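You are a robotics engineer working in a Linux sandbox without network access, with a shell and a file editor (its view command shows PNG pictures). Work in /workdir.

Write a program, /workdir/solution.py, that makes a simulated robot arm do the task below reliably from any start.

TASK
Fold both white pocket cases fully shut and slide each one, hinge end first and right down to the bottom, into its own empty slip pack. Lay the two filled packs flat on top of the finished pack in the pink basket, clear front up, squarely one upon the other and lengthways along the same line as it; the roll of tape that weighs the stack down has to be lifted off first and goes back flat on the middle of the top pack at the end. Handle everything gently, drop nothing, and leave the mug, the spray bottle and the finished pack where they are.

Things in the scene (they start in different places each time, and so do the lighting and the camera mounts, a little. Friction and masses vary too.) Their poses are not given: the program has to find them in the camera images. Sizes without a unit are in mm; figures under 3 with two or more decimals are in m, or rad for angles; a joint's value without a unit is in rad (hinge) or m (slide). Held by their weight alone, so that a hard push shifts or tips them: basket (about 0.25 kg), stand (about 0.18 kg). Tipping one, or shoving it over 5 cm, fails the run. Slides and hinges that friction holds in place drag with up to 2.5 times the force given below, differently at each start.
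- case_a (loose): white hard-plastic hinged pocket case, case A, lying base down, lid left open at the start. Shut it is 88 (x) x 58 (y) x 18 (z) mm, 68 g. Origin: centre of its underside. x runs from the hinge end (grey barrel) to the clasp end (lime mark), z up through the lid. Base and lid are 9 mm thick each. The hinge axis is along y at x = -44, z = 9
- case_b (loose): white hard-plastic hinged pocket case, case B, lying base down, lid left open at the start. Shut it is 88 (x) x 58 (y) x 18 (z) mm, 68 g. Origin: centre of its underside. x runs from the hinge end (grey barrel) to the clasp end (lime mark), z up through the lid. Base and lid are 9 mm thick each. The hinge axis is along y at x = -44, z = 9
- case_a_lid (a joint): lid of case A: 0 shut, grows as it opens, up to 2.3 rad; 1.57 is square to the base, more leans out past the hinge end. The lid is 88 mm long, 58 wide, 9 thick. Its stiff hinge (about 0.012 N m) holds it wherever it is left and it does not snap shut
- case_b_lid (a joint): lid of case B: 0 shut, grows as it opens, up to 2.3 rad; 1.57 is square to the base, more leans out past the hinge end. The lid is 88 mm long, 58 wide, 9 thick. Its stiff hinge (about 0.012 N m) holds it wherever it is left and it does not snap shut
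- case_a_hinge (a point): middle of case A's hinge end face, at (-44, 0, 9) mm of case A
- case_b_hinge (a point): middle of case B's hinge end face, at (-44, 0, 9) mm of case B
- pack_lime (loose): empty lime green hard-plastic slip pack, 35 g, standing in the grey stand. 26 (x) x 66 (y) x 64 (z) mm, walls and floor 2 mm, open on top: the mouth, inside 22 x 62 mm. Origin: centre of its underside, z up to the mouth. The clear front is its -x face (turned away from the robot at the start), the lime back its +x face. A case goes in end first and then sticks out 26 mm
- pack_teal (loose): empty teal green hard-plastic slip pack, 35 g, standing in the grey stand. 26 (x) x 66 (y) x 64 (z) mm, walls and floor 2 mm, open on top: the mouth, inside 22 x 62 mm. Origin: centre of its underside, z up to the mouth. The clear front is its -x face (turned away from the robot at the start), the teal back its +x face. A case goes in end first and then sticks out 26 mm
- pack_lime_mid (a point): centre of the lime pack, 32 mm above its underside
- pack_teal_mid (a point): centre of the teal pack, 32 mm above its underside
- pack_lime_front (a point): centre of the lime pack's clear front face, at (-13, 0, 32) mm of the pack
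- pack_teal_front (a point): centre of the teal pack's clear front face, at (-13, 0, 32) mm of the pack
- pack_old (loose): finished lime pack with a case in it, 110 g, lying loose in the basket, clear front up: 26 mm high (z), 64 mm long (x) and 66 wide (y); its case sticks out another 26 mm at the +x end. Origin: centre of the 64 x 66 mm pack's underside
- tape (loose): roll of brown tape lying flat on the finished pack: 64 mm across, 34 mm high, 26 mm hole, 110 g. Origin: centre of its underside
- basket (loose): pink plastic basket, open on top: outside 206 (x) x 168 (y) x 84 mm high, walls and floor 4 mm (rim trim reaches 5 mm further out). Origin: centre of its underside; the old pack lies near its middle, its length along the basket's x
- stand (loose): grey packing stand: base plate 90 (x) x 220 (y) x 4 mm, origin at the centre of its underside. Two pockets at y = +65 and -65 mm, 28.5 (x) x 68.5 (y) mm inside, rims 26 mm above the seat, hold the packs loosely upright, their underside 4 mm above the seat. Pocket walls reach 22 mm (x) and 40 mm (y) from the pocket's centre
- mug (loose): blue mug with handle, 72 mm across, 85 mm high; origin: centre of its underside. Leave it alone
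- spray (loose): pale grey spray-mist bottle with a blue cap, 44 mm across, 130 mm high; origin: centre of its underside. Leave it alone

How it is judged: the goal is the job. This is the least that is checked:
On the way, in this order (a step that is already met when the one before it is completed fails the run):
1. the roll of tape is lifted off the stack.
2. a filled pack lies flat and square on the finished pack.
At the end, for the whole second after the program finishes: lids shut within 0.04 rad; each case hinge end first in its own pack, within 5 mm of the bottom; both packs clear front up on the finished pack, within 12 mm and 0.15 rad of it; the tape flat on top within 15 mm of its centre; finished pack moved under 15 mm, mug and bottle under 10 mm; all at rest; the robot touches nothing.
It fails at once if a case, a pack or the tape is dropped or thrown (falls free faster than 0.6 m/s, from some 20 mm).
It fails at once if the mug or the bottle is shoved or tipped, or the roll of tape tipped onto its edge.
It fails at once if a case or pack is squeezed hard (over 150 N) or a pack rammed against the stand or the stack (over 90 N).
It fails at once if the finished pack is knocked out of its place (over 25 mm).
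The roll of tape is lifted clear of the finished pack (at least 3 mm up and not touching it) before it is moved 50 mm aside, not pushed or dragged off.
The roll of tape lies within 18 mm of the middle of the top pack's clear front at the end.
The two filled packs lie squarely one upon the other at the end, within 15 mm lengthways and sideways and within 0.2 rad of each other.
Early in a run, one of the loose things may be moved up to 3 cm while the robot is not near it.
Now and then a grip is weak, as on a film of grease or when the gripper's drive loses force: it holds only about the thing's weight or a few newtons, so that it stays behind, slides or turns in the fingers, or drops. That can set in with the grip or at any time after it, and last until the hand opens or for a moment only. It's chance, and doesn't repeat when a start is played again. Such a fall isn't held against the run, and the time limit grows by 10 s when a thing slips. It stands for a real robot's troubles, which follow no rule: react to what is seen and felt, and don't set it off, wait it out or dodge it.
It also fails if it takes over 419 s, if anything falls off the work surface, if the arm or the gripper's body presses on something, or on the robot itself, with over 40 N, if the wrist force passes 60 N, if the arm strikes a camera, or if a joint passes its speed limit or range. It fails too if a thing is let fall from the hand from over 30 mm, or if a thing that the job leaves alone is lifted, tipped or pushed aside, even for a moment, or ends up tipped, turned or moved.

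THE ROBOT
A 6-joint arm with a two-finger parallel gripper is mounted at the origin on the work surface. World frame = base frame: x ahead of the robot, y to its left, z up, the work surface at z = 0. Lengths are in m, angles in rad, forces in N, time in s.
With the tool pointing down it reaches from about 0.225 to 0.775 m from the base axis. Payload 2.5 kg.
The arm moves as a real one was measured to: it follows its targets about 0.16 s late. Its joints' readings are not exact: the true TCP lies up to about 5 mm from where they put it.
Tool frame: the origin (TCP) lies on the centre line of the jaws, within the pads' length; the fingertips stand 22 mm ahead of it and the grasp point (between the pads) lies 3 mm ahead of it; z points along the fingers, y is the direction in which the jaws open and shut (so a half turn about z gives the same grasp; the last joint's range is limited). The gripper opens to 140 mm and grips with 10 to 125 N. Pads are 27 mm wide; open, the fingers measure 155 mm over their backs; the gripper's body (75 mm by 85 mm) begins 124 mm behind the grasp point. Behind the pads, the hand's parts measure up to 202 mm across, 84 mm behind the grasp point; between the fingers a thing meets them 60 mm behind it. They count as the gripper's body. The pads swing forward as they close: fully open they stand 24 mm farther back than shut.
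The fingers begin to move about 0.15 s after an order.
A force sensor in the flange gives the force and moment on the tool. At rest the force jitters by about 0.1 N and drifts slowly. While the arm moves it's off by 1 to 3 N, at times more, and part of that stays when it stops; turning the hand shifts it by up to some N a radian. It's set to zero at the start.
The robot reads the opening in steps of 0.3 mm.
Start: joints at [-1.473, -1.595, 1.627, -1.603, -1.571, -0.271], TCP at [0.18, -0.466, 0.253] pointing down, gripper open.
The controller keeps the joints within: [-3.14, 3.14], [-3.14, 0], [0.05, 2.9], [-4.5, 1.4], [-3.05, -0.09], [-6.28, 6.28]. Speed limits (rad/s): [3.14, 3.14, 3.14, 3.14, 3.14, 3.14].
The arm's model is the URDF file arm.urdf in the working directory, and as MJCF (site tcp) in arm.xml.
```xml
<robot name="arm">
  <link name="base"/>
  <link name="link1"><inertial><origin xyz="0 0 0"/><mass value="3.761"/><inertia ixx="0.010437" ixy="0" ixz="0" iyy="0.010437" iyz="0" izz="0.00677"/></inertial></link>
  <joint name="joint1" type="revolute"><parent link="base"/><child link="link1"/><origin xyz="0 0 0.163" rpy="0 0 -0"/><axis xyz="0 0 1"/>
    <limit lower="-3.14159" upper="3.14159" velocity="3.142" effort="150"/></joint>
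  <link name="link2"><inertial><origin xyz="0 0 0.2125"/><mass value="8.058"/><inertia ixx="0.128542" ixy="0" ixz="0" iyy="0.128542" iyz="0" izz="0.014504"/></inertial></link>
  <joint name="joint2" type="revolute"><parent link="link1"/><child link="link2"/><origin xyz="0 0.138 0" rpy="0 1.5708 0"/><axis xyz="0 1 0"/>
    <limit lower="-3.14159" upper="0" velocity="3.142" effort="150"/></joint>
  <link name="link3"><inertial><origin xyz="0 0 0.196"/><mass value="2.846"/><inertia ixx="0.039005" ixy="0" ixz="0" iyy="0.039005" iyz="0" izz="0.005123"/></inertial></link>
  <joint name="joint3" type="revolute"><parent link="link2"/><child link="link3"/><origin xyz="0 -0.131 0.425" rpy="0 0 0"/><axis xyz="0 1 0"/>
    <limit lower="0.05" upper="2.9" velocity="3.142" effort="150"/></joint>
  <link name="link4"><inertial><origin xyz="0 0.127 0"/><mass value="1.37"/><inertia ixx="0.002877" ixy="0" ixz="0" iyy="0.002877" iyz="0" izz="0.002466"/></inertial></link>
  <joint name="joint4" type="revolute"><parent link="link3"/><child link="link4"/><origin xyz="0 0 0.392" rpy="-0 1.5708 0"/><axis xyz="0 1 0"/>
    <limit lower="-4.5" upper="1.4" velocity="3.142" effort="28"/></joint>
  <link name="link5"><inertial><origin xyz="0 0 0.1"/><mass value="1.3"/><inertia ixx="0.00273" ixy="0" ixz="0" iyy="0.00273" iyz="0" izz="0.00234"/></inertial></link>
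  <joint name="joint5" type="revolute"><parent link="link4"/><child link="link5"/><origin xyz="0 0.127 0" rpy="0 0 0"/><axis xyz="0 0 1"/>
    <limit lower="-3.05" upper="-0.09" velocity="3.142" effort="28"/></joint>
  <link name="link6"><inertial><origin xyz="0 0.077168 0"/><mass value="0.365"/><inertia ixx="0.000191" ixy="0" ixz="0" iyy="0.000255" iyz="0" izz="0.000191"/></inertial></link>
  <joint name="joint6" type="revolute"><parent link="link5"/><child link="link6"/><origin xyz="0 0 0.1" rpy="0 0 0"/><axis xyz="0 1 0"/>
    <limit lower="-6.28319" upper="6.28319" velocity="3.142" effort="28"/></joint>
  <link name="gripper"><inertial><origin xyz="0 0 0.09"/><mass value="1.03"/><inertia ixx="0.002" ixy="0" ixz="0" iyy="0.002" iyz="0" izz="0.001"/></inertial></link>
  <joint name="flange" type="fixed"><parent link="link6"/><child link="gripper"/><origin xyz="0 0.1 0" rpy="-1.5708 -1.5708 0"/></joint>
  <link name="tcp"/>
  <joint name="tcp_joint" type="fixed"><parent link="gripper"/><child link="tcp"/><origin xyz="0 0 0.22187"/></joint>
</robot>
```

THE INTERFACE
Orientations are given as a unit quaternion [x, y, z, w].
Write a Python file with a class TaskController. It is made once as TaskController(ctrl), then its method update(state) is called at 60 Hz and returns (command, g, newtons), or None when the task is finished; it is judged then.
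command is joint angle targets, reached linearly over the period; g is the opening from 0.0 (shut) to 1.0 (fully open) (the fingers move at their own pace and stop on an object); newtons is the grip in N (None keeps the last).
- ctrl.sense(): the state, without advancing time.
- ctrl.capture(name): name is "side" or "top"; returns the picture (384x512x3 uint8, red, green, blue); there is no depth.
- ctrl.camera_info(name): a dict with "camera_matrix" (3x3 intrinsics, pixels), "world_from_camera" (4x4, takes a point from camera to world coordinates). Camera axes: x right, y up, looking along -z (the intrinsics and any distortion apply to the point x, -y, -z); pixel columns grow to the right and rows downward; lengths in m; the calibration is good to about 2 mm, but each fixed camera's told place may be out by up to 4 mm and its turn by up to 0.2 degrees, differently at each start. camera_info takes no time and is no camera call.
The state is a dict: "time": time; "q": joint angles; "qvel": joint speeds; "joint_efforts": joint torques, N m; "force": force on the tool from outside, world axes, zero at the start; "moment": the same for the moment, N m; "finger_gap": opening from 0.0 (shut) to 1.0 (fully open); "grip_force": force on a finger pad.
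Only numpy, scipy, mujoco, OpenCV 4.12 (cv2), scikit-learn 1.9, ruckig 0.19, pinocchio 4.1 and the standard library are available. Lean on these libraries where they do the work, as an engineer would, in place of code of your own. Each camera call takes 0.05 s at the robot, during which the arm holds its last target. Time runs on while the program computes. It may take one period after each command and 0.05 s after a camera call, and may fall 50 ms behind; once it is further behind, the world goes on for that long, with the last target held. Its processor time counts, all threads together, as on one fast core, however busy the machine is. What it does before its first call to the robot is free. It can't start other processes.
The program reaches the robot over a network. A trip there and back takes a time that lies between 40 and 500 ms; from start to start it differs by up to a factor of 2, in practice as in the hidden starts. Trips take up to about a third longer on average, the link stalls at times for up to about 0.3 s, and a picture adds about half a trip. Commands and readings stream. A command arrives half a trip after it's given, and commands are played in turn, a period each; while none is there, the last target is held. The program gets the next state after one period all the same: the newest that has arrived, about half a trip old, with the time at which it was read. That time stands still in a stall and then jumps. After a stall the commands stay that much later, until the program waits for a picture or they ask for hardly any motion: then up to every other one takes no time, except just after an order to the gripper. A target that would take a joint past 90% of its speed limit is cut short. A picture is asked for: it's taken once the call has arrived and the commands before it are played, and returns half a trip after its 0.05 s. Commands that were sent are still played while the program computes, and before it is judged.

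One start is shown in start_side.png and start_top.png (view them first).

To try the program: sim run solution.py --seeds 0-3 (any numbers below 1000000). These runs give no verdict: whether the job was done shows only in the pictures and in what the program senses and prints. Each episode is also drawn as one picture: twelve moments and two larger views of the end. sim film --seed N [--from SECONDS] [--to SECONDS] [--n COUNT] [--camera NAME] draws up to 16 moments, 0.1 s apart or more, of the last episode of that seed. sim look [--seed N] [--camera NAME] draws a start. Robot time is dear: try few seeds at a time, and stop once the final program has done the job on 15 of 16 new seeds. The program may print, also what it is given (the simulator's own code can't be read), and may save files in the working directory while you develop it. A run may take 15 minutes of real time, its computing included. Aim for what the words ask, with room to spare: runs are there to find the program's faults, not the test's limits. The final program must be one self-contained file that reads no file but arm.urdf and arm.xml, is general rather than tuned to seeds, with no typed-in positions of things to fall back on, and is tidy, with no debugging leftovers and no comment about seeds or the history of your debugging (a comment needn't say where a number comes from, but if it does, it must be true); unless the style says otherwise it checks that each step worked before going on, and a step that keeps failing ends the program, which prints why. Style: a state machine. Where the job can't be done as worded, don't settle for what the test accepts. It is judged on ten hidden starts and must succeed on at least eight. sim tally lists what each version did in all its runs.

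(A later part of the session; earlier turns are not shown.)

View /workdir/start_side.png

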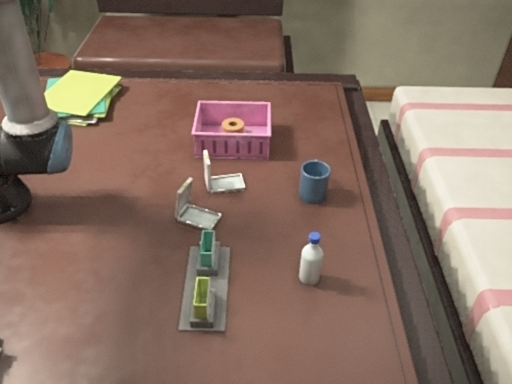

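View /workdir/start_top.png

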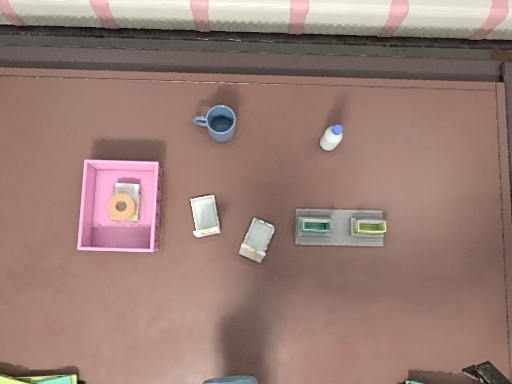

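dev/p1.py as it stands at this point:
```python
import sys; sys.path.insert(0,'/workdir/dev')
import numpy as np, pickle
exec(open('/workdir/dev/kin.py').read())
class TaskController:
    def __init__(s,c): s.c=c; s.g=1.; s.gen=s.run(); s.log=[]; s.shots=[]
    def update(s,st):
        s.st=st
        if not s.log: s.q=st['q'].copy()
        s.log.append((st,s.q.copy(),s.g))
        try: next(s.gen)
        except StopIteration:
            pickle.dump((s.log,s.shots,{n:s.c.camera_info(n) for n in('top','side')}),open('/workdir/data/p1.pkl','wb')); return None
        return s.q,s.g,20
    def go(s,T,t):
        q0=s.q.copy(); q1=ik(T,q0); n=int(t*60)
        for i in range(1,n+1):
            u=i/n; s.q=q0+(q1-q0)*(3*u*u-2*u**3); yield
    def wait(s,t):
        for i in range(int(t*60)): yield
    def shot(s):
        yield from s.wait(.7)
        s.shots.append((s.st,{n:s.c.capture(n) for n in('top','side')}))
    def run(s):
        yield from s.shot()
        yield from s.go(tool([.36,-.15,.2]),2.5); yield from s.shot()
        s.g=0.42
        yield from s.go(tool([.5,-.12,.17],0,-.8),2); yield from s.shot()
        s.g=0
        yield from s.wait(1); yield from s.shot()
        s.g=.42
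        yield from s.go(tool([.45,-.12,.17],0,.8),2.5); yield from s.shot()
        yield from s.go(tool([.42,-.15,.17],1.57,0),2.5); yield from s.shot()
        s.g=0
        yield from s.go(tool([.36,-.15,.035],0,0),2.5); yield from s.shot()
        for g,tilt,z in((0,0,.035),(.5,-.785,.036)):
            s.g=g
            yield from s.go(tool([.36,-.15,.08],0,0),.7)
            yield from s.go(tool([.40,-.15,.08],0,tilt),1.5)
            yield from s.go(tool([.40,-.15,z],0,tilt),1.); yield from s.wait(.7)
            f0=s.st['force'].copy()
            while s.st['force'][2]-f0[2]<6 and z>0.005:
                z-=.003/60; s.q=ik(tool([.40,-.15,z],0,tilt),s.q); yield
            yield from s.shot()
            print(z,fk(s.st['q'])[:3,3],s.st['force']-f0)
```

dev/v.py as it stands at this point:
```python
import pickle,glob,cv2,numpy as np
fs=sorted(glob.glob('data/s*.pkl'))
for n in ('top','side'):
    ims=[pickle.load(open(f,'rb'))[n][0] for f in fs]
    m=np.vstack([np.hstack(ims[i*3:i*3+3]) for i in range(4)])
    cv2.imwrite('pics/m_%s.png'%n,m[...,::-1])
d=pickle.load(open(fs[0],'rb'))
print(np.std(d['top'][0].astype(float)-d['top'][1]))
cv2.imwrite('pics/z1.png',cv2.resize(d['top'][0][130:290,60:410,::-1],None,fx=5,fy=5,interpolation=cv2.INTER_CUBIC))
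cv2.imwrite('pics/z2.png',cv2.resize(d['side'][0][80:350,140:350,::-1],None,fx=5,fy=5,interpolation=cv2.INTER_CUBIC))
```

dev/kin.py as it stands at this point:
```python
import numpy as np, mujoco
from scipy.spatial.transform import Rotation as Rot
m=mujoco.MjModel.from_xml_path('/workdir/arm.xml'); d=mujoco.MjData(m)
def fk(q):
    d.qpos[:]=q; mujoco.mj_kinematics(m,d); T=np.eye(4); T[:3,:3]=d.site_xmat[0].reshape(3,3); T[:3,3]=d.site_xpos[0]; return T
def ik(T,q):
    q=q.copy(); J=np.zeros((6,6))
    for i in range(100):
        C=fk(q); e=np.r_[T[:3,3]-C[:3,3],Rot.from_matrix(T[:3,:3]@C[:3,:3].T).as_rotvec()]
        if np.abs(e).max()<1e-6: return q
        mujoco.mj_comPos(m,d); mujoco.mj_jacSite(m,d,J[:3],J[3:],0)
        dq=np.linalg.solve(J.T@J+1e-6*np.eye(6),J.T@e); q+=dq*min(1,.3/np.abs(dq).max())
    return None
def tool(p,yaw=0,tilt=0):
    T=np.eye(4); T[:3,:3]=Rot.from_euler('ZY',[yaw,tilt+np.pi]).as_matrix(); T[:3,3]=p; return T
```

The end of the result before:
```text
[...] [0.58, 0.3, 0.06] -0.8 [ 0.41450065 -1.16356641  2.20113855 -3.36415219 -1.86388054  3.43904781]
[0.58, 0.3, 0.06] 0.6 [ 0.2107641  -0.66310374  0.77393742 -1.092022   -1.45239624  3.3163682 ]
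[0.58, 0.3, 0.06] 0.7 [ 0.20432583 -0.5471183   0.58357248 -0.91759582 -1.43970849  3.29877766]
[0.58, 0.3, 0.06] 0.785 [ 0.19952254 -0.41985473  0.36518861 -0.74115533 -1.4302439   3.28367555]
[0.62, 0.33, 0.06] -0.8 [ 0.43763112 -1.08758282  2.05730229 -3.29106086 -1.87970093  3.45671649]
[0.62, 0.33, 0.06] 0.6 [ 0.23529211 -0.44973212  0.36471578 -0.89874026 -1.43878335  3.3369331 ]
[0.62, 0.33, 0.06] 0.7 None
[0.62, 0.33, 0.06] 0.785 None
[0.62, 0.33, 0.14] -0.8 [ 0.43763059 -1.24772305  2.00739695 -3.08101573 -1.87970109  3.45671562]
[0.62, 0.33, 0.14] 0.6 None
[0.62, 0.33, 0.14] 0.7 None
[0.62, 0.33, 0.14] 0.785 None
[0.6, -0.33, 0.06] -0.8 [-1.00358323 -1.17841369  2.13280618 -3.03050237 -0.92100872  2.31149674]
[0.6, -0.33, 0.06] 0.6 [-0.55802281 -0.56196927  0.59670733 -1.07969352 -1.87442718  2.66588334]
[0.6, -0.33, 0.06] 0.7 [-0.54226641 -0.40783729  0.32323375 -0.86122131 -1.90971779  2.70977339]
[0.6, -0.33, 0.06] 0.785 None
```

```bash
cd /workdir; sed -i "s/Rot.from_euler('ZY',\[yaw,tilt+np.pi\])/Rot.from_euler('ZYX',[yaw,tilt,np.pi])/" dev/kin.py; time sim run dev/p1.py --seeds 1; cat > dev/v1.py <<'E'
import pickle,cv2
exec(open('/workdir/dev/kin.py').read())
log,shots,info=pickle.load(open('data/p1.pkl','rb'))
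def proj(n,p):
    T=info[n]['world_from_camera'];K=info[n]['camera_matrix']
    c=(p-T[:3,3])@T[:3,:3]*[1,-1,-1]; u=c@K.T; return u[:2]/u[2]
rows=[]
for n in('top','side'):
    r=[]
    for st,im in shots[1:7]:
        u=proj(n,fk(st['q'])[:3,3]); c=cv2.getRectSubPix(im[n],(120,120),tuple(u.round()+.5))
        c=cv2.resize(c,None,fx=4.5,fy=4.5,interpolation=cv2.INTER_CUBIC)
        cv2.circle(c,tuple(((u-u.round()+59.5)*4.5).astype(int)),3,(255,0,0)); r.append(c)
    rows+= [np.hstack(r[:3]),np.hstack(r[3:])]
cv2.imwrite('pics/z1.png',np.vstack(rows)[...,::-1])
last=None
for i,(st,q,g) in enumerate(log):
    p=fk(st['q'])[:3,3]
    if (p[2]<.032 and i%12==0) or i%60==0: print(i,'%.2f'%st['time'],(fk(q)[:3,3]*1e3).round(1),(p*1e3).round(1),st['force'].round(1),g,round(st['finger_gap'],3),round(st['grip_force'],1))
E
python dev/v1.py
```

View /workdir/pics/z1.png

```text
seed 1: stopped at 37.32 s: the arm or the gripper's body pressed on something with over 40 N (37.32 s)
  peaks (forces smoothed over 0.04 s; joint_speed as a share of its limit): {'wrist_N': 47.06, 'joint_speed': 0.37}
  printed:
    0.019599999999999562 [ 0.40013832 -0.15018698  0.02077376] [-17.5323422   11.12008531  43.53153026]
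seed 1 drawn, picture: /workdir/pics/film_13_1.png
1 run

real	0m26.399s
user	0m0.021s
sys	0m0.008s
Traceback (most recent call last):
  File "/workdir/dev/v1.py", line 3, in <module>
    log,shots,info=pickle.load(open('data/p1.pkl','rb'))
                               ~~~~^^^^^^^^^^^^^^^^^^^^
FileNotFoundError: [Errno 2] No such file or directory: 'data/p1.pkl'
```

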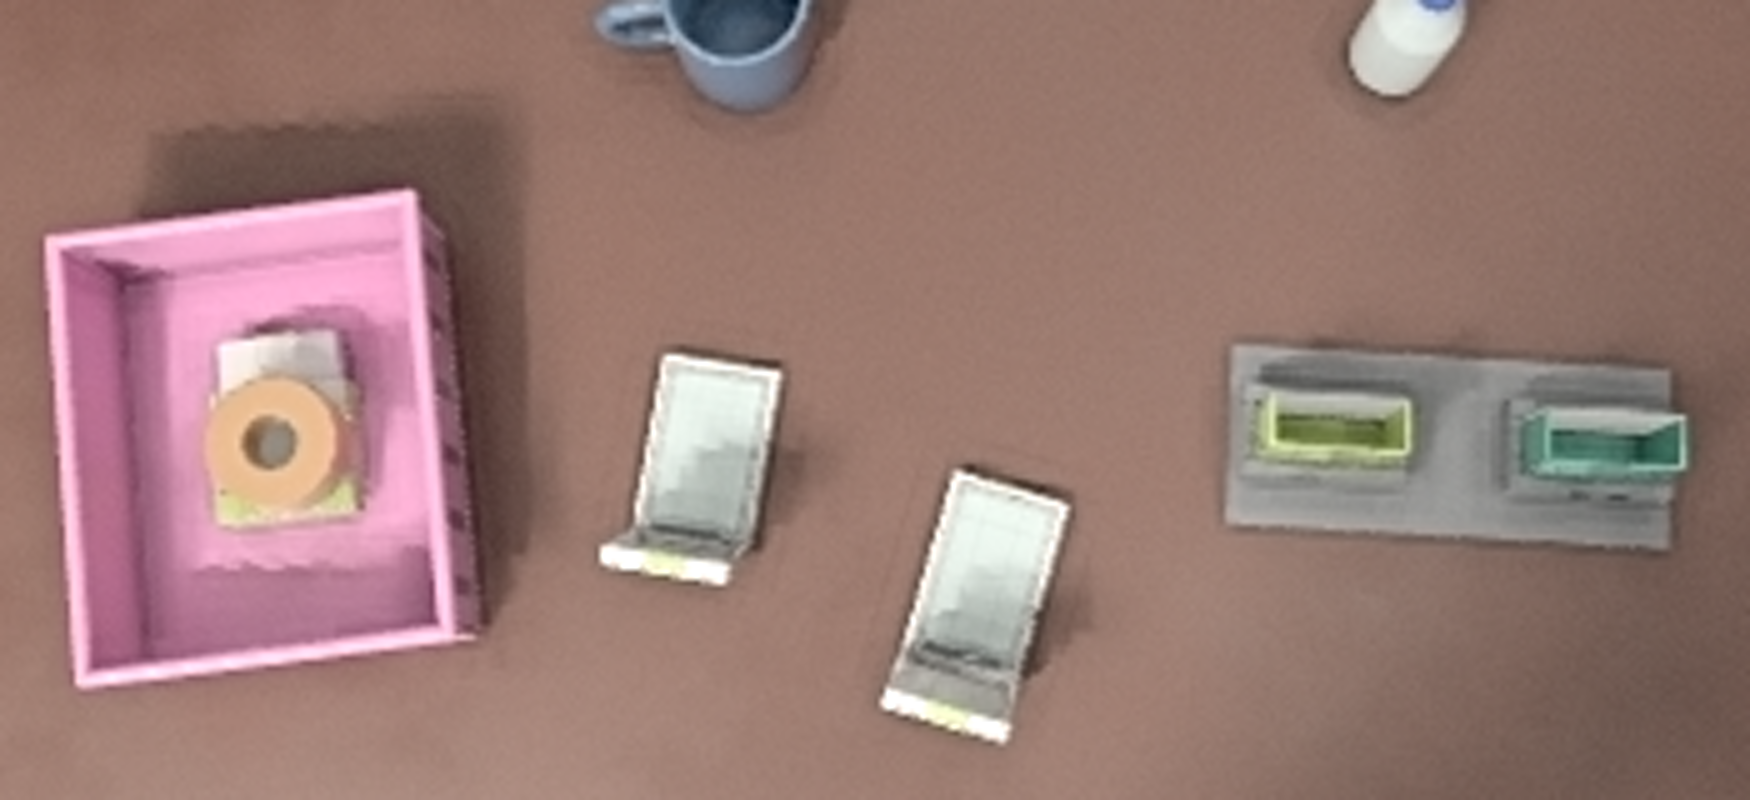

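View /workdir/pics/film_13_1.png

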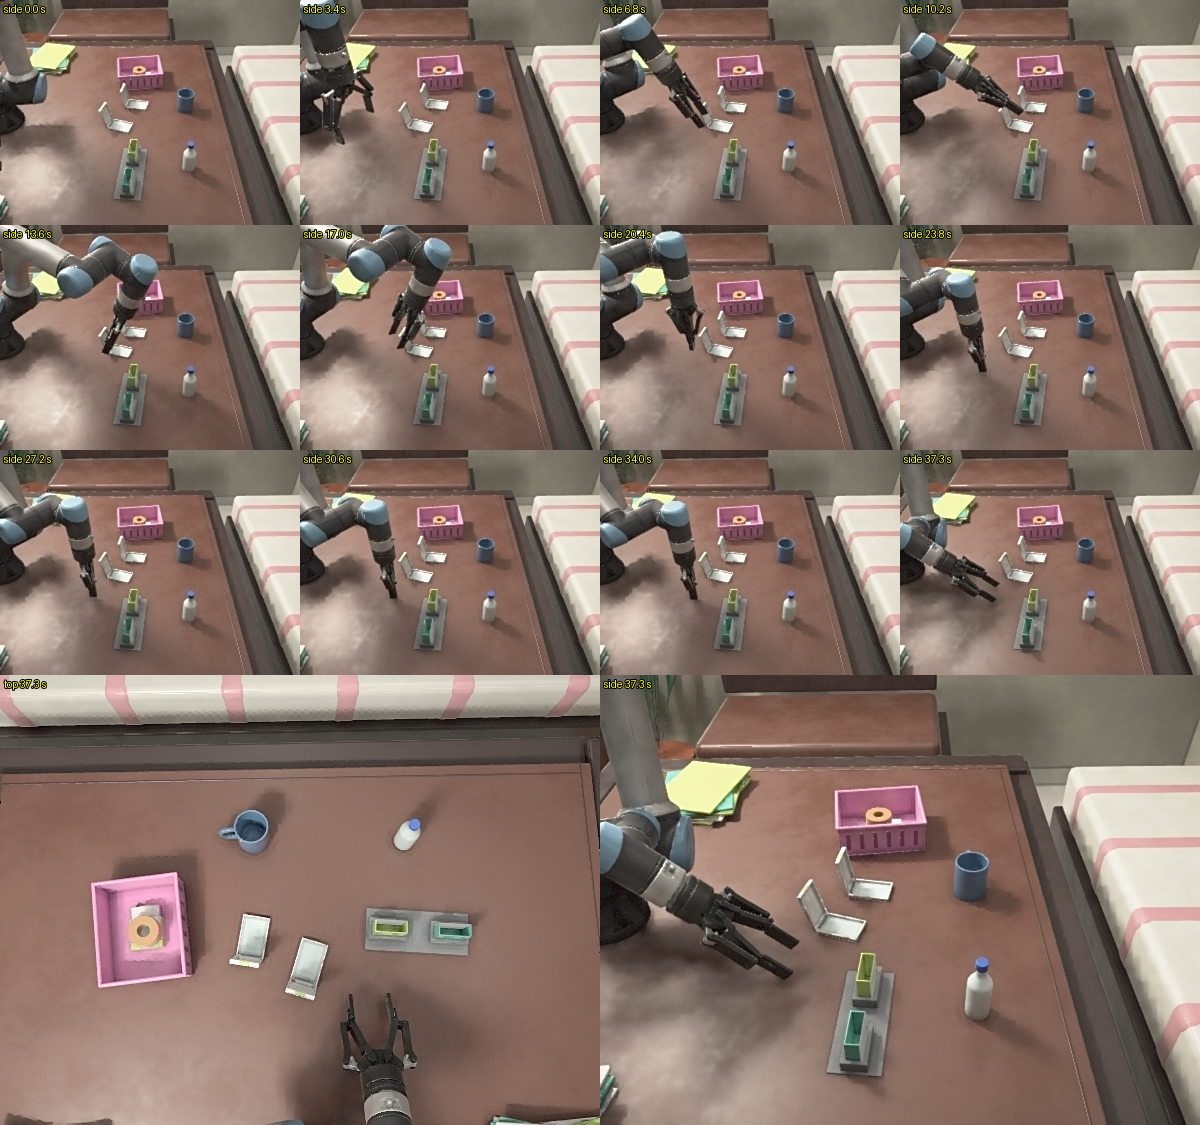

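```bash
cd /workdir; python - <<'E'
exec(open('/workdir/dev/kin.py').read())
q0=np.array([-1.473, -1.595, 1.627, -1.603, -1.571, -0.271])
q=ik(tool([.36,-.15,.2]),q0)
for p,t in (([.4,-.15,.08],-.785),([.5,-.12,.17],-.8),([.42,0,.08],-.5),([.42,0,.08],-.3),([.55,-.17,.1],-.8),([.55,-.17,.1],-1.),([.55,-.17,.1],-1.2)):
    qq=ik(tool(p,0,t),q); print(p,t,qq.round(2),d.xpos[4:7].round(3).tolist())
E
python - <<'E'
s=open('/workdir/dev/p1.py').read()
s=s.replace("((0,0,.035),(.5,-.785,.036))","((0,0,.025),(.47,.6,.028))").replace("[.40,","[.38,").replace(".003/60",".0012/60").replace("<6 and","<4 and")
open('/workdir/dev/p1.py','w').write(s)
E
sim run dev/p1.py --seeds 1; python dev/v1.py
```

View /workdir/pics/z1.png

```text
[0.4, -0.15, 0.08] -0.785 [-1.34 -2.12  2.78 -2.45 -0.81 -1.25] [[0.027, -0.084, 0.286], [0.15, -0.055, 0.286], [0.172, -0.15, 0.308]]
[0.5, -0.12, 0.17] -0.8 [-0.89 -1.92  2.52 -2.75 -0.98 -0.71] [[0.118, -0.134, 0.34], [0.216, -0.055, 0.34], [0.269, -0.12, 0.394]]
[0.42, 0, 0.08] -0.5 [-0.53 -2.01  2.63 -2.63 -1.33 -0.47] [[0.124, -0.064, 0.32], [0.188, 0.046, 0.32], [0.266, -0.0, 0.362]]
[0.42, 0, 0.08] -0.3 [-0.43 -1.89  2.44 -2.4  -1.45 -0.41] [[0.185, -0.076, 0.36], [0.237, 0.04, 0.36], [0.325, -0.0, 0.387]]
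[0.55, -0.17, 0.1] -0.8 [-0.87 -1.51  2.46 -3.11 -0.99 -0.69] [[0.168, -0.188, 0.269], [0.265, -0.106, 0.269], [0.319, -0.17, 0.324]]
[0.55, -0.17, 0.1] -1.0 [-0.97 -1.35  2.58 -3.53 -0.8  -0.67] [[0.132, -0.18, 0.208], [0.237, -0.108, 0.208], [0.279, -0.17, 0.274]]
[0.55, -0.17, 0.1] -1.2 [-1.06 -1.04  2.63 -4.06 -0.62 -0.57] [[0.109, -0.179, 0.138], [0.219, -0.116, 0.138], [0.25, -0.17, 0.217]]
seed 1: ran (46.05 s, 0.1 s of it while the program computed)
  peaks (forces smoothed over 0.04 s; joint_speed as a share of its limit): {'wrist_N': 19.62, 'joint_speed': 0.37}
  printed:
    0.020500000000000185 [ 0.38005196 -0.15007721  0.02094881] [-7.07147307  4.93070293 18.09416732]
    0.02016000000000032 [ 0.38000968 -0.15005913  0.0205956 ] [0.02363762 1.27812565 9.79297281]
seed 1 drawn, picture: /workdir/pics/film_14_1.png
1 run
0 0.00 [ 180.3 -466.4  253.2] [ 180.3 -466.4  253.2] [0. 0. 0.] 1.0 1.001 0.0
60 1.71 [ 193.1 -456.4  251.7] [ 180.3 -466.4  253.2] [-0.   0.  -0.1] 1.0 1.001 0.0
120 2.73 [ 313.9 -309.9  228.8] [ 263.6 -386.5  240.9] [ 0.9 -0.2  0. ] 1.0 1.001 0.0
180 3.71 [ 359.5 -156.2  201.2] [ 351.4 -207.4  211. ] [ 2.5  4.7 -0.5] 1.0 1.001 0.0
240 5.49 [ 361.5 -150.1  199. ] [ 360. -150.  200.] [ 1.7  4.6 -0.6] 0.42 1.001 0.0
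300 6.49 [ 461.  -146.   158.7] [ 414.  -150.8  171. ] [1.2 4.4 0.3] 0.42 0.42 0.0
360 7.47 [ 500. -120.  170.] [ 494.8 -127.6  165.3] [-1.7  4.9  2.5] 0.42 0.42 0.0
420 9.32 [ 500. -120.  170.] [ 500. -120.  170.] [-1.9  4.7  2.5] 0 0.42 0.0
480 10.36 [ 500. -120.  170.] [ 500. -120.  170.] [-2.   4.8  2.4] 0 0.0 0.0
540 12.18 [ 508.4 -133.7  139.8] [ 503.1 -124.8  162.7] [-2.3  5.5  2. ] 0.42 0.42 0.0
600 13.18 [ 466.7 -120.3  127.7] [ 492.3 -128.4  113.5] [2.3 4.3 0.1] 0.42 0.42 0.0
660 14.18 [ 450. -120.  170.] [ 451.  -119.5  163.7] [ 3.9  5.4 -3.6] 0.42 0.42 0.0
720 15.94 [ 445.9 -123.6  169.3] [ 449.8 -120.1  169.9] [ 3.2  5.2 -4.4] 0.42 0.42 0.0
780 16.90 [ 429.1 -140.7  167.7] [ 437.  -132.1  167.9] [ 2.7  7.3 -2.1] 0.42 0.42 0.0
840 17.94 [ 420. -150.  170.] [ 422.1 -148.   169.2] [-2.6  8.6 -0.1] 0.42 0.42 0.0
900 19.78 [ 418.4 -150.8  164.2] [ 420. -150.  170.] [-3.9  8.   0.1] 0 0.42 0.0
960 20.78 [ 392.7 -155.4   95.5] [ 407.2 -154.3  130.6] [-1.2  7.3  0.6] 0 0.0 0.0
1020 21.77 [ 361.4 -150.4   37.2] [ 372.7 -153.1   56.3] [2.  6.  0.6] 0 0.0 0.0
1080 23.57 [ 360.1 -150.1   37.4] [ 360. -150.   35.] [1.6 5.6 0.6] 0 0.0 0.0
1140 24.58 [ 363.5 -150.1   80.1] [ 360.3 -150.1   78.6] [ 2.5  5.4 -0.4] 0 0.0 0.0
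1200 25.57 [ 379.7 -150.    80. ] [ 374.  -150.1   80.1] [ 1.6  5.3 -0.1] 0 0.0 0.0
1260 26.58 [ 380.1 -150.1   26.5] [ 381.  -150.8   54.4] [2.1 5.4 0.2] 0 0.0 0.0
1284 26.98 [ 380. -150.   25.] [ 380.1 -150.1   28.3] [ 1.5  5.5 -0.2] 0 0.0 0.0
1296 27.18 [ 380. -150.   25.] [ 380.  -150.    25.3] [1.8 4.5 0. ] 0 0.0 0.0
1308 27.38 [ 380. -150.   25.] [ 380. -150.   25.] [ 2.2  4.9 -0.1] 0 0.0 0.0
1320 27.57 [ 380.  -150.    24.8] [ 380. -150.   25.] [ 2.1  4.9 -0.1] 0 0.0 0.0
1332 27.77 [ 380.  -150.    24.5] [ 380.  -150.    24.9] [1.8 4.9 0.1] 0 0.0 0.0
1344 27.95 [ 380.  -150.    24.3] [ 380.  -150.    24.8] [ 1.8  5.2 -0.4] 0 0.0 0.0
1356 28.18 [ 380. -150.   24.] [ 380.  -150.    24.5] [ 2.5  5.  -0.1] 0 0.0 0.0
1368 28.35 [ 380.  -150.    23.8] [ 380.  -150.    24.3] [2.6 5.  0.1] 0 0.0 0.0
1380 28.57 [ 380.  -150.    23.6] [ 380. -150.   24.] [2.5 4.7 0.1] 0 0.0 0.0
1392 28.76 [ 380.  -150.    23.3] [ 380.  -150.    23.8] [ 2.3  4.8 -0.4] 0 0.0 0.0
1404 28.98 [ 380.  -150.    23.1] [ 380.  -150.    23.5] [ 2.5  5.1 -0.3] 0 0.0 0.0
1416 29.17 [ 380.  -150.    22.8] [ 380.  -150.    23.3] [ 2.6  5.6 -0.1] 0 0.0 0.0
1428 29.34 [ 380.  -150.    22.6] [ 380.  -150.    23.1] [ 1.9  5.2 -0.3] 0 0.0 0.0
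1440 29.58 [ 380.  -150.    22.4] [ 380.  -150.    22.8] [2.1 5.  0.2] 0 0.0 0.0
1452 29.78 [ 380.  -150.    22.1] [ 380.  -150.    22.6] [2.2 5.2 0.2] 0 0.0 0.0
1464 29.98 [ 380.  -150.    21.9] [ 380.  -150.    22.4] [ 2.1  5.  -0.2] 0 0.0 0.0
1476 30.18 [ 380.  -150.    21.6] [ 380.  -150.    22.1] [1.8 5.5 0.2] 0 0.0 0.0
1488 30.38 [ 380.  -150.    21.4] [ 380.  -150.    21.9] [1.9 5.5 0.3] 0 0.0 0.0
1500 30.57 [ 380.  -150.    21.2] [ 380.  -150.    21.6] [ 2.4  5.7 -0.1] 0 0.0 0.0
1512 30.78 [ 380.  -150.    20.9] [ 380.  -150.    21.4] [2.1 6.2 0.3] 0 0.0 0.0
1524 30.97 [ 380.  -150.    20.7] [ 380.  -150.    21.2] [2.4 5.7 0.2] 0 0.0 0.0
1536 31.16 [ 380.  -150.    20.5] [ 380. -150.   21.] [0.4 6.7 4.7] 0 0.0 2.5
1548 31.36 [ 380.  -150.    20.5] [ 380.  -150.1   21. ] [-2.8  8.5 13.2] 0 0.0 6.5
1560 31.58 [ 380.  -150.    20.5] [ 380.  -150.1   20.9] [-4.6  9.8 17.7] 0 0.0 8.8
1572 31.78 [ 380.  -150.    20.5] [ 380.1 -150.1   21. ] [-4.7 10.4 18.1] 0 0.0 8.9
1584 32.71 [ 378.1 -150.5   27.5] [ 380.1 -150.1   21. ] [-5.1 10.1 18.1] 0.47 0.0 8.9
1596 32.95 [ 371.1 -151.2   50.3] [ 380.  -150.1   21. ] [-3.5  9.  13.6] 0.47 0.0 6.6
1608 33.16 [ 362.8 -150.5   73. ] [ 377.8 -150.4   28.1] [1.9 5.6 0.5] 0.47 0.234 0.0
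1620 33.35 [ 360. -150.   80.] [ 371.8 -151.1   48.1] [ 1.6  5.4 -0.5] 0.47 0.47 0.0
1680 34.35 [ 372.6 -149.9   79.3] [ 363.7 -149.8   78.8] [ 2.9  4.1 -0.9] 0.47 0.47 0.0
1740 35.35 [ 380.7 -150.4   49.9] [ 380.1 -150.1   77.3] [ 2.7  4.7 -2.9] 0.47 0.47 0.0
1788 36.16 [ 380. -150.   28.] [ 380.  -150.    29.9] [ 2.8  5.5 -3.2] 0.47 0.47 0.0
1800 36.36 [ 380. -150.   28.] [ 380.  -150.    28.2] [ 2.7  5.4 -2.4] 0.47 0.47 0.0
1812 36.54 [ 380.  -150.    27.9] [ 380. -150.   28.] [ 2.5  5.3 -2.3] 0.47 0.47 0.0
1824 36.76 [ 380.  -150.    27.7] [ 380. -150.   28.] [ 2.8  4.9 -2.7] 0.47 0.47 0.0
1836 36.95 [ 380.  -150.    27.5] [ 380.  -150.    27.9] [ 3.   4.5 -2.7] 0.47 0.47 0.0
1848 37.15 [ 380.  -150.    27.2] [ 380.  -150.    27.7] [ 3.2  5.  -2.6] 0.47 0.47 0.0
1860 37.34 [ 380. -150.   27.] [ 380.  -150.    27.5] [ 3.2  5.3 -2.8] 0.47 0.47 0.0
1872 37.54 [ 380.  -150.    26.7] [ 380.  -150.    27.2] [ 3.1  5.  -3. ] 0.47 0.47 0.0
1884 37.75 [ 380.  -150.    26.5] [ 380. -150.   27.] [ 3.1  4.9 -3. ] 0.47 0.47 0.0
1896 37.96 [ 380.  -150.    26.3] [ 380.  -150.    26.7] [ 3.   5.4 -2.7] 0.47 0.47 0.0
1908 38.15 [ 380. -150.   26.] [ 380.  -150.    26.5] [ 3.5  5.7 -2.7] 0.47 0.47 0.0
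1920 38.35 [ 380.  -150.    25.8] [ 380.  -150.    26.2] [ 3.8  4.9 -2.9] 0.47 0.47 0.0
1932 38.56 [ 380.  -150.    25.5] [ 380. -150.   26.] [ 3.5  5.4 -3. ] 0.47 0.47 0.0
1944 38.76 [ 380.  -150.    25.3] [ 380.  -150.    25.8] [ 3.7  5.1 -2. ] 0.47 0.47 0.0
1956 38.96 [ 380.  -150.    25.1] [ 380.  -150.    25.5] [ 4.   5.1 -2.8] 0.47 0.47 0.0
1968 39.15 [ 380.  -150.    24.8] [ 380.  -150.    25.3] [ 3.5  5.4 -2.3] 0.47 0.47 0.0
1980 39.36 [ 380.  -150.    24.6] [ 380. -150.   25.] [ 3.3  5.5 -2.7] 0.47 0.47 0.0
1992 39.56 [ 380.  -150.    24.3] [ 380.  -150.    24.8] [ 3.   4.9 -2.1] 0.47 0.47 0.0
2004 39.76 [ 380.  -150.    24.1] [ 380.  -150.    24.6] [ 3.   5.5 -2.4] 0.47 0.47 0.0
2016 39.96 [ 380.  -150.    23.9] [ 380.  -150.    24.3] [ 2.9  5.1 -2.7] 0.47 0.47 0.0
2028 40.16 [ 380.  -150.    23.6] [ 380.  -150.    24.1] [ 3.1  5.6 -2.1] 0.47 0.47 0.0
2040 40.35 [ 380.  -150.    23.4] [ 380.  -150.    23.9] [ 2.4  5.1 -2.6] 0.47 0.47 0.0
2052 40.53 [ 380.  -150.    23.1] [ 380.  -150.    23.6] [ 2.5  5.6 -2.5] 0.47 0.47 0.0
2064 40.75 [ 380.  -150.    22.9] [ 380.  -150.    23.4] [ 2.6  5.4 -2.6] 0.47 0.47 0.0
2076 40.96 [ 380.  -150.    22.7] [ 380.  -150.    23.1] [ 3.1  5.6 -2.5] 0.47 0.47 0.0
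2088 41.16 [ 380.  -150.    22.4] [ 380.  -150.    22.9] [ 3.3  5.3 -2.3] 0.47 0.47 0.0
2100 41.34 [ 380.  -150.    22.2] [ 380.  -150.    22.7] [ 3.4  5.4 -2.1] 0.47 0.47 0.0
2112 41.46 [ 380.  -150.    21.9] [ 380.  -150.    22.5] [ 2.8  5.3 -1.6] 0.47 0.47 0.0
2124 41.74 [ 380.  -150.    21.7] [ 380.  -150.    22.2] [ 2.7  5.  -2.1] 0.47 0.47 0.0
2136 41.95 [ 380.  -150.    21.5] [ 380. -150.   22.] [ 2.7  5.5 -2.3] 0.47 0.47 0.0
2148 42.16 [ 380.  -150.    21.2] [ 380.  -150.    21.7] [ 2.9  5.1 -2.4] 0.47 0.47 0.0
2160 42.36 [ 380. -150.   21.] [ 380.  -150.    21.4] [ 3.   5.3 -2.1] 0.47 0.47 0.0
2172 42.56 [ 380.  -150.    20.7] [ 380.  -150.    21.2] [ 2.5  5.2 -2.3] 0.47 0.47 0.1
2184 42.74 [ 380.  -150.    20.5] [ 380. -150.   21.] [ 2.8  5.7 -1.2] 0.47 0.47 0.7
2196 42.96 [ 380.  -150.    20.3] [ 380.  -150.    20.9] [2.5 5.5 0.7] 0.47 0.47 1.8
2208 43.16 [ 380.  -150.    20.2] [ 380.  -150.1   20.7] [2.5 5.8 3.5] 0.47 0.47 3.1
2220 43.36 [ 380.  -150.    20.2] [ 380.  -150.1   20.6] [2.5 6.7 6.1] 0.47 0.47 4.6
2232 43.54 [ 380.  -150.    20.2] [ 380.  -150.1   20.6] [2.5 6.6 6.9] 0.47 0.47 5.0
```

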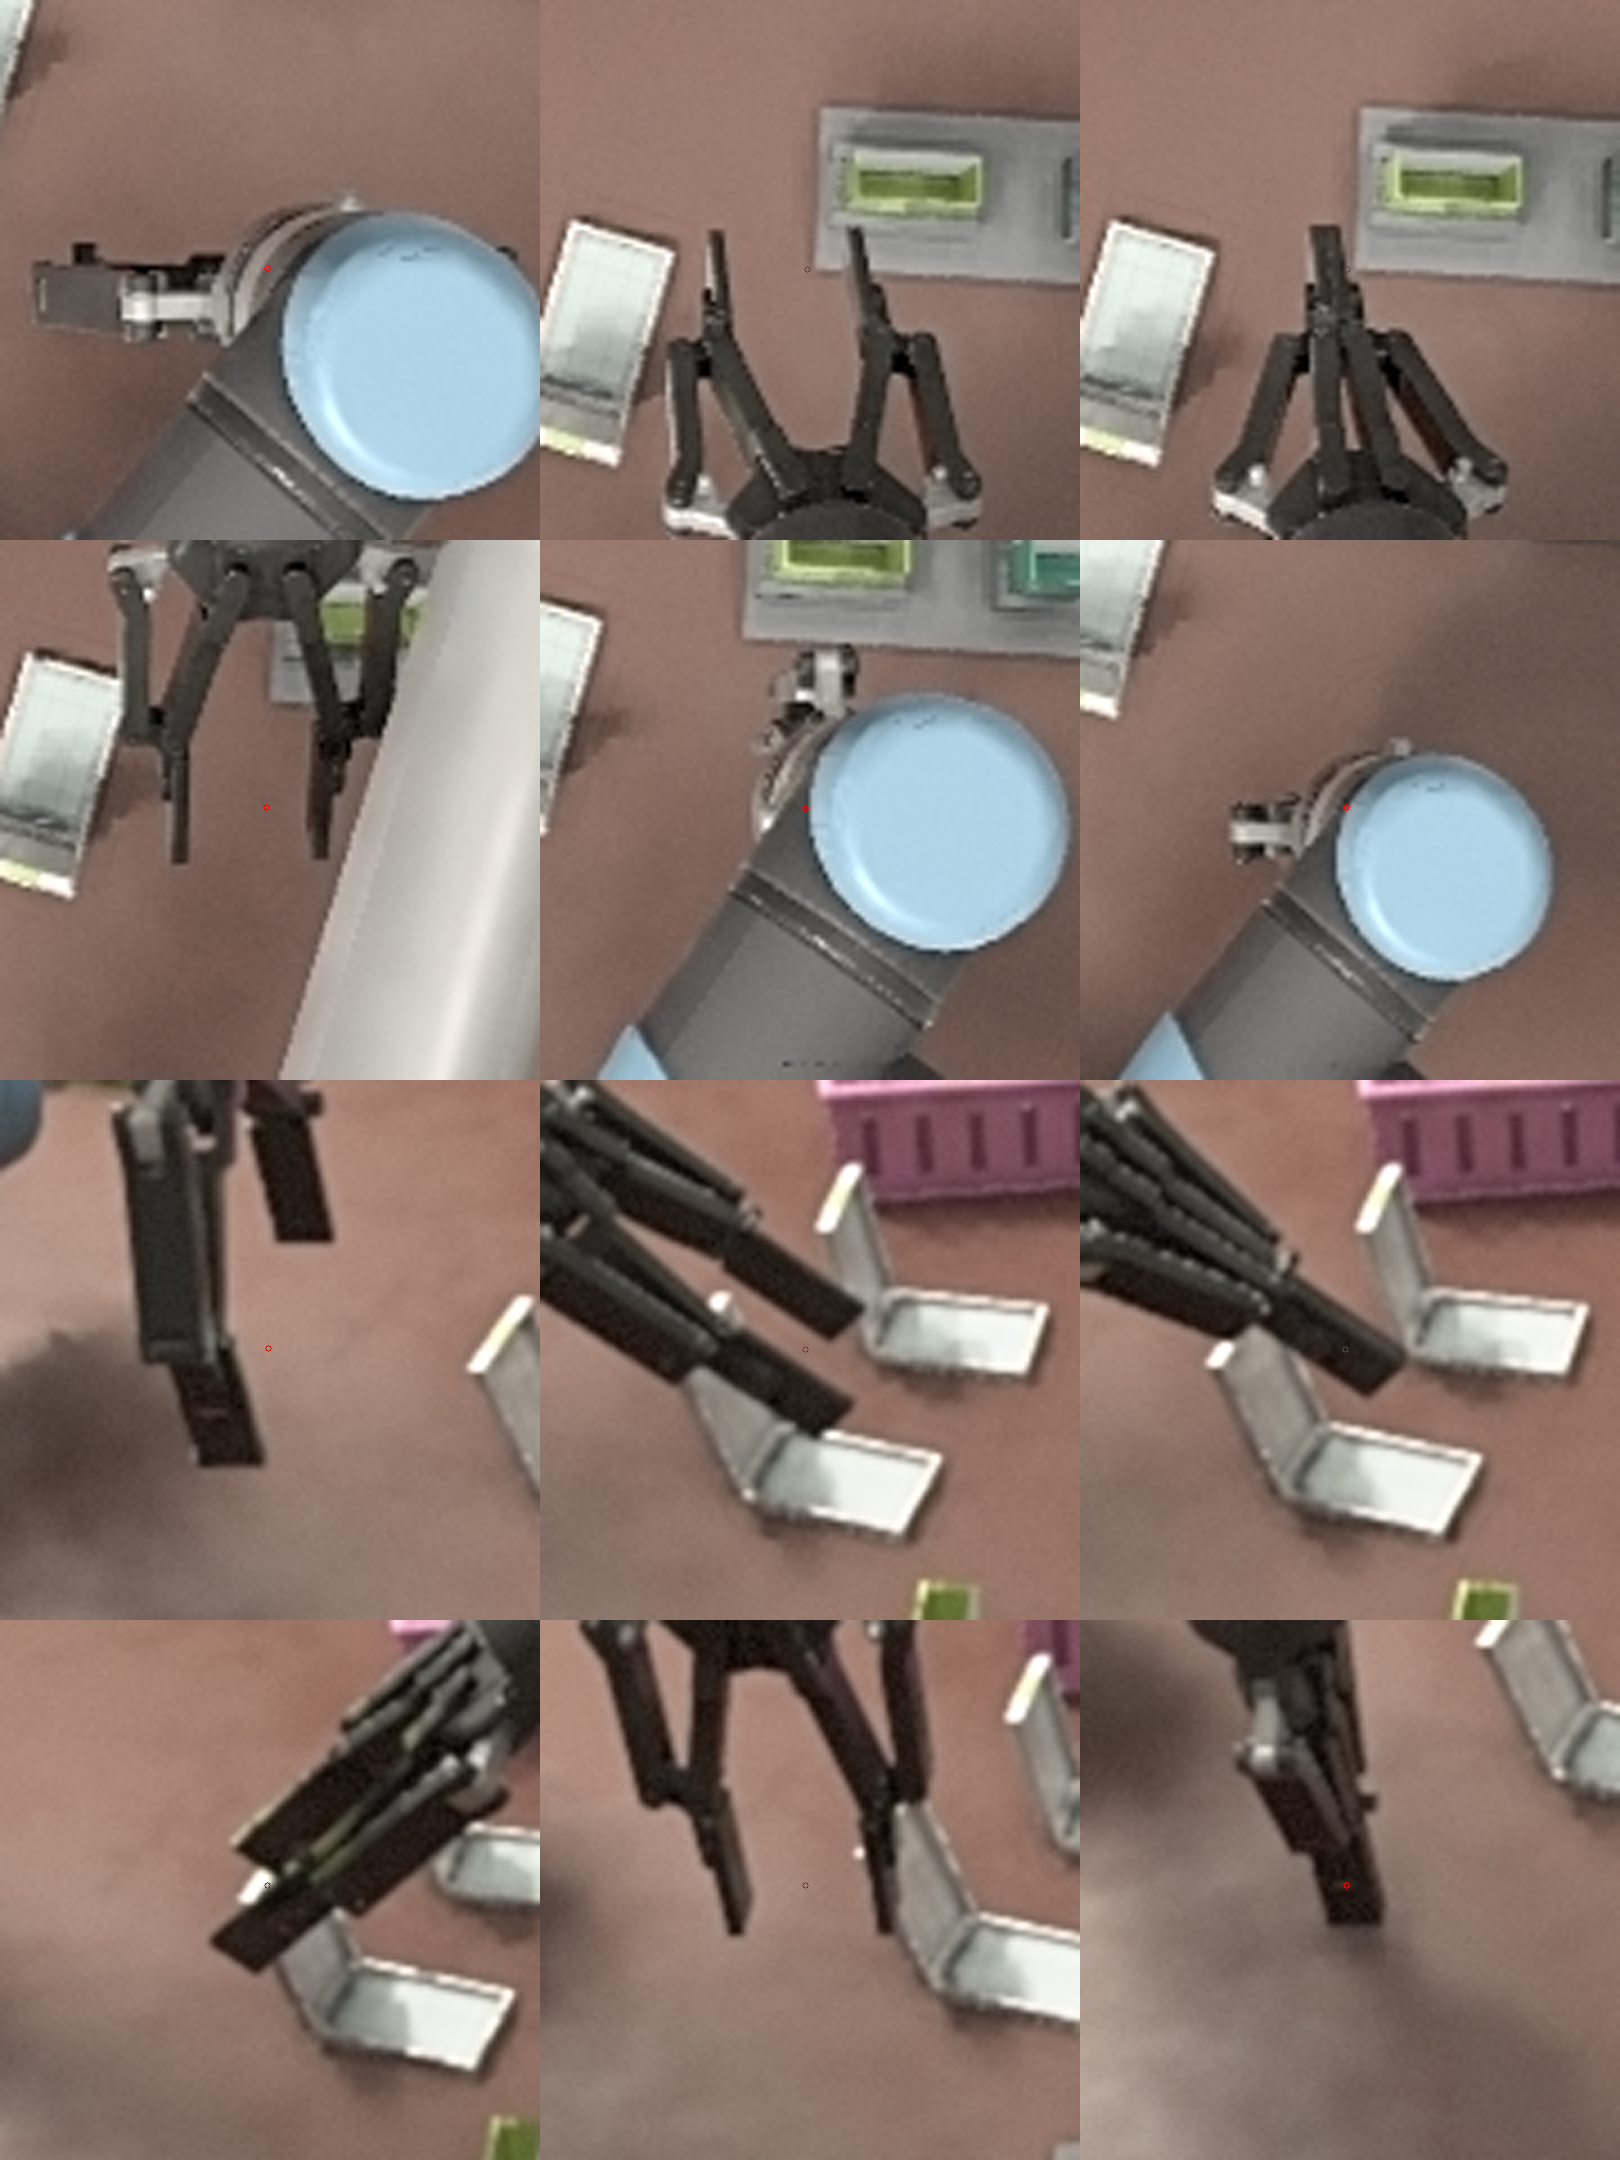

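```bash
cd /workdir; python - <<'E'
import pickle,glob,cv2,numpy as np
fs=sorted(glob.glob('data/s*.pkl'))
out=[]
for f in fs[:12]:
    d=pickle.load(open(f,'rb')); im=d['top'][0].astype(np.float32)[90:300,50:440]
    r,g,b=im.transpose(2,0,1)
    red=(r-g)/(r+g+1)
    out.append(np.clip(128+red*800,0,255))
    hsv=cv2.cvtColor(d['top'][0],cv2.COLOR_RGB2HSV)
    print(f,np.median(red).round(3),np.percentile(red[g>200],[10,50,90]).round(3), np.median(im,axis=(0,1)))
cv2.imwrite('pics/z1.png',np.vstack([np.hstack(out[i*4:i*4+4]) for i in range(3)]))
d=pickle.load(open(fs[0],'rb')); im=d['top'][0]; hsv=cv2.cvtColor(im,cv2.COLOR_RGB2HSV)
for n,(u,v) in dict(tape=(122,218),basket=(125,190),wall=(80,220),lime=(328,216),teal=(378,219),stand=(352,225),mug=(208,146),cap=(348,128),table=(280,180),case=(202,218),lid=(252,268),oldlime=(127,231),old=(118,201)).items(): print(n,im[v,u],hsv[v,u])
print(im[218,186:222,1])
E
```

View /workdir/pics/z1.png

```text
data/s0_1009.pkl 0.122 [-0.022 -0.004  0.094] [148. 115. 105.]
data/s10_2674.pkl 0.127 [-0.018 -0.004  0.024] [139. 107.  97.]
data/s11_2671.pkl 0.125 [-0.018 -0.011  0.036] [141. 109. 100.]
data/s1_1008.pkl 0.126 [-0.019 -0.005  0.104] [152. 118. 108.]
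data/s2_1363.pkl 0.128 [-0.019 -0.003  0.031] [141. 109.  99.]
data/s3_1359.pkl 0.13 [-0.019  0.     0.08 ] [140. 106.  98.]
data/s4_1360.pkl 0.119 [-0.021  0.025  0.083] [157. 122. 112.]
data/s5_1361.pkl 0.122 [-0.026 -0.013  0.094] [142. 112. 102.]
data/s6_2019.pkl 0.123 [-0.023 -0.017  0.019] [144. 112. 102.]
data/s7_2018.pkl 0.118 [-0.019 -0.007  0.078] [157. 123. 116.]
data/s8_2015.pkl 0.126 [-0.018 -0.002  0.101] [144. 112. 102.]
data/s9_2024.pkl 0.136 [-0.015 -0.007  0.038] [139. 105.  95.]
tape [235 190 148] [ 14  94 235]
basket [248 172 209] [165  78 248]
wall [184 111 143] [167 101 184]
lime [112 124  72] [ 37 107 124]
teal [ 70 113  99] [ 80  97 113]
stand [151 151 149] [ 30   3 151]
mug [122 132 151] [110  49 151]
cap [115 142 214] [112 118 214]
table [155 122 110] [  8  74 155]
case [218 228 220] [ 66  11 228]
lid [166 165 156] [ 27  15 166]
oldlime [214 202 162] [ 23  62 214]
old [201 190 185] [  9  20 201]
[124 117  94 161 234 230 222 243 246 243 244 242 240 242 237 231 228 223
 212 202 209 212 216 219 203 201 200 141  81  81 103 106 109 104 101 104]
[ WARN:0@0.094] global loadsave.cpp:1063 imwrite_ Unsupported depth image for selected encoder is fallbacked to CV_8U.
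```

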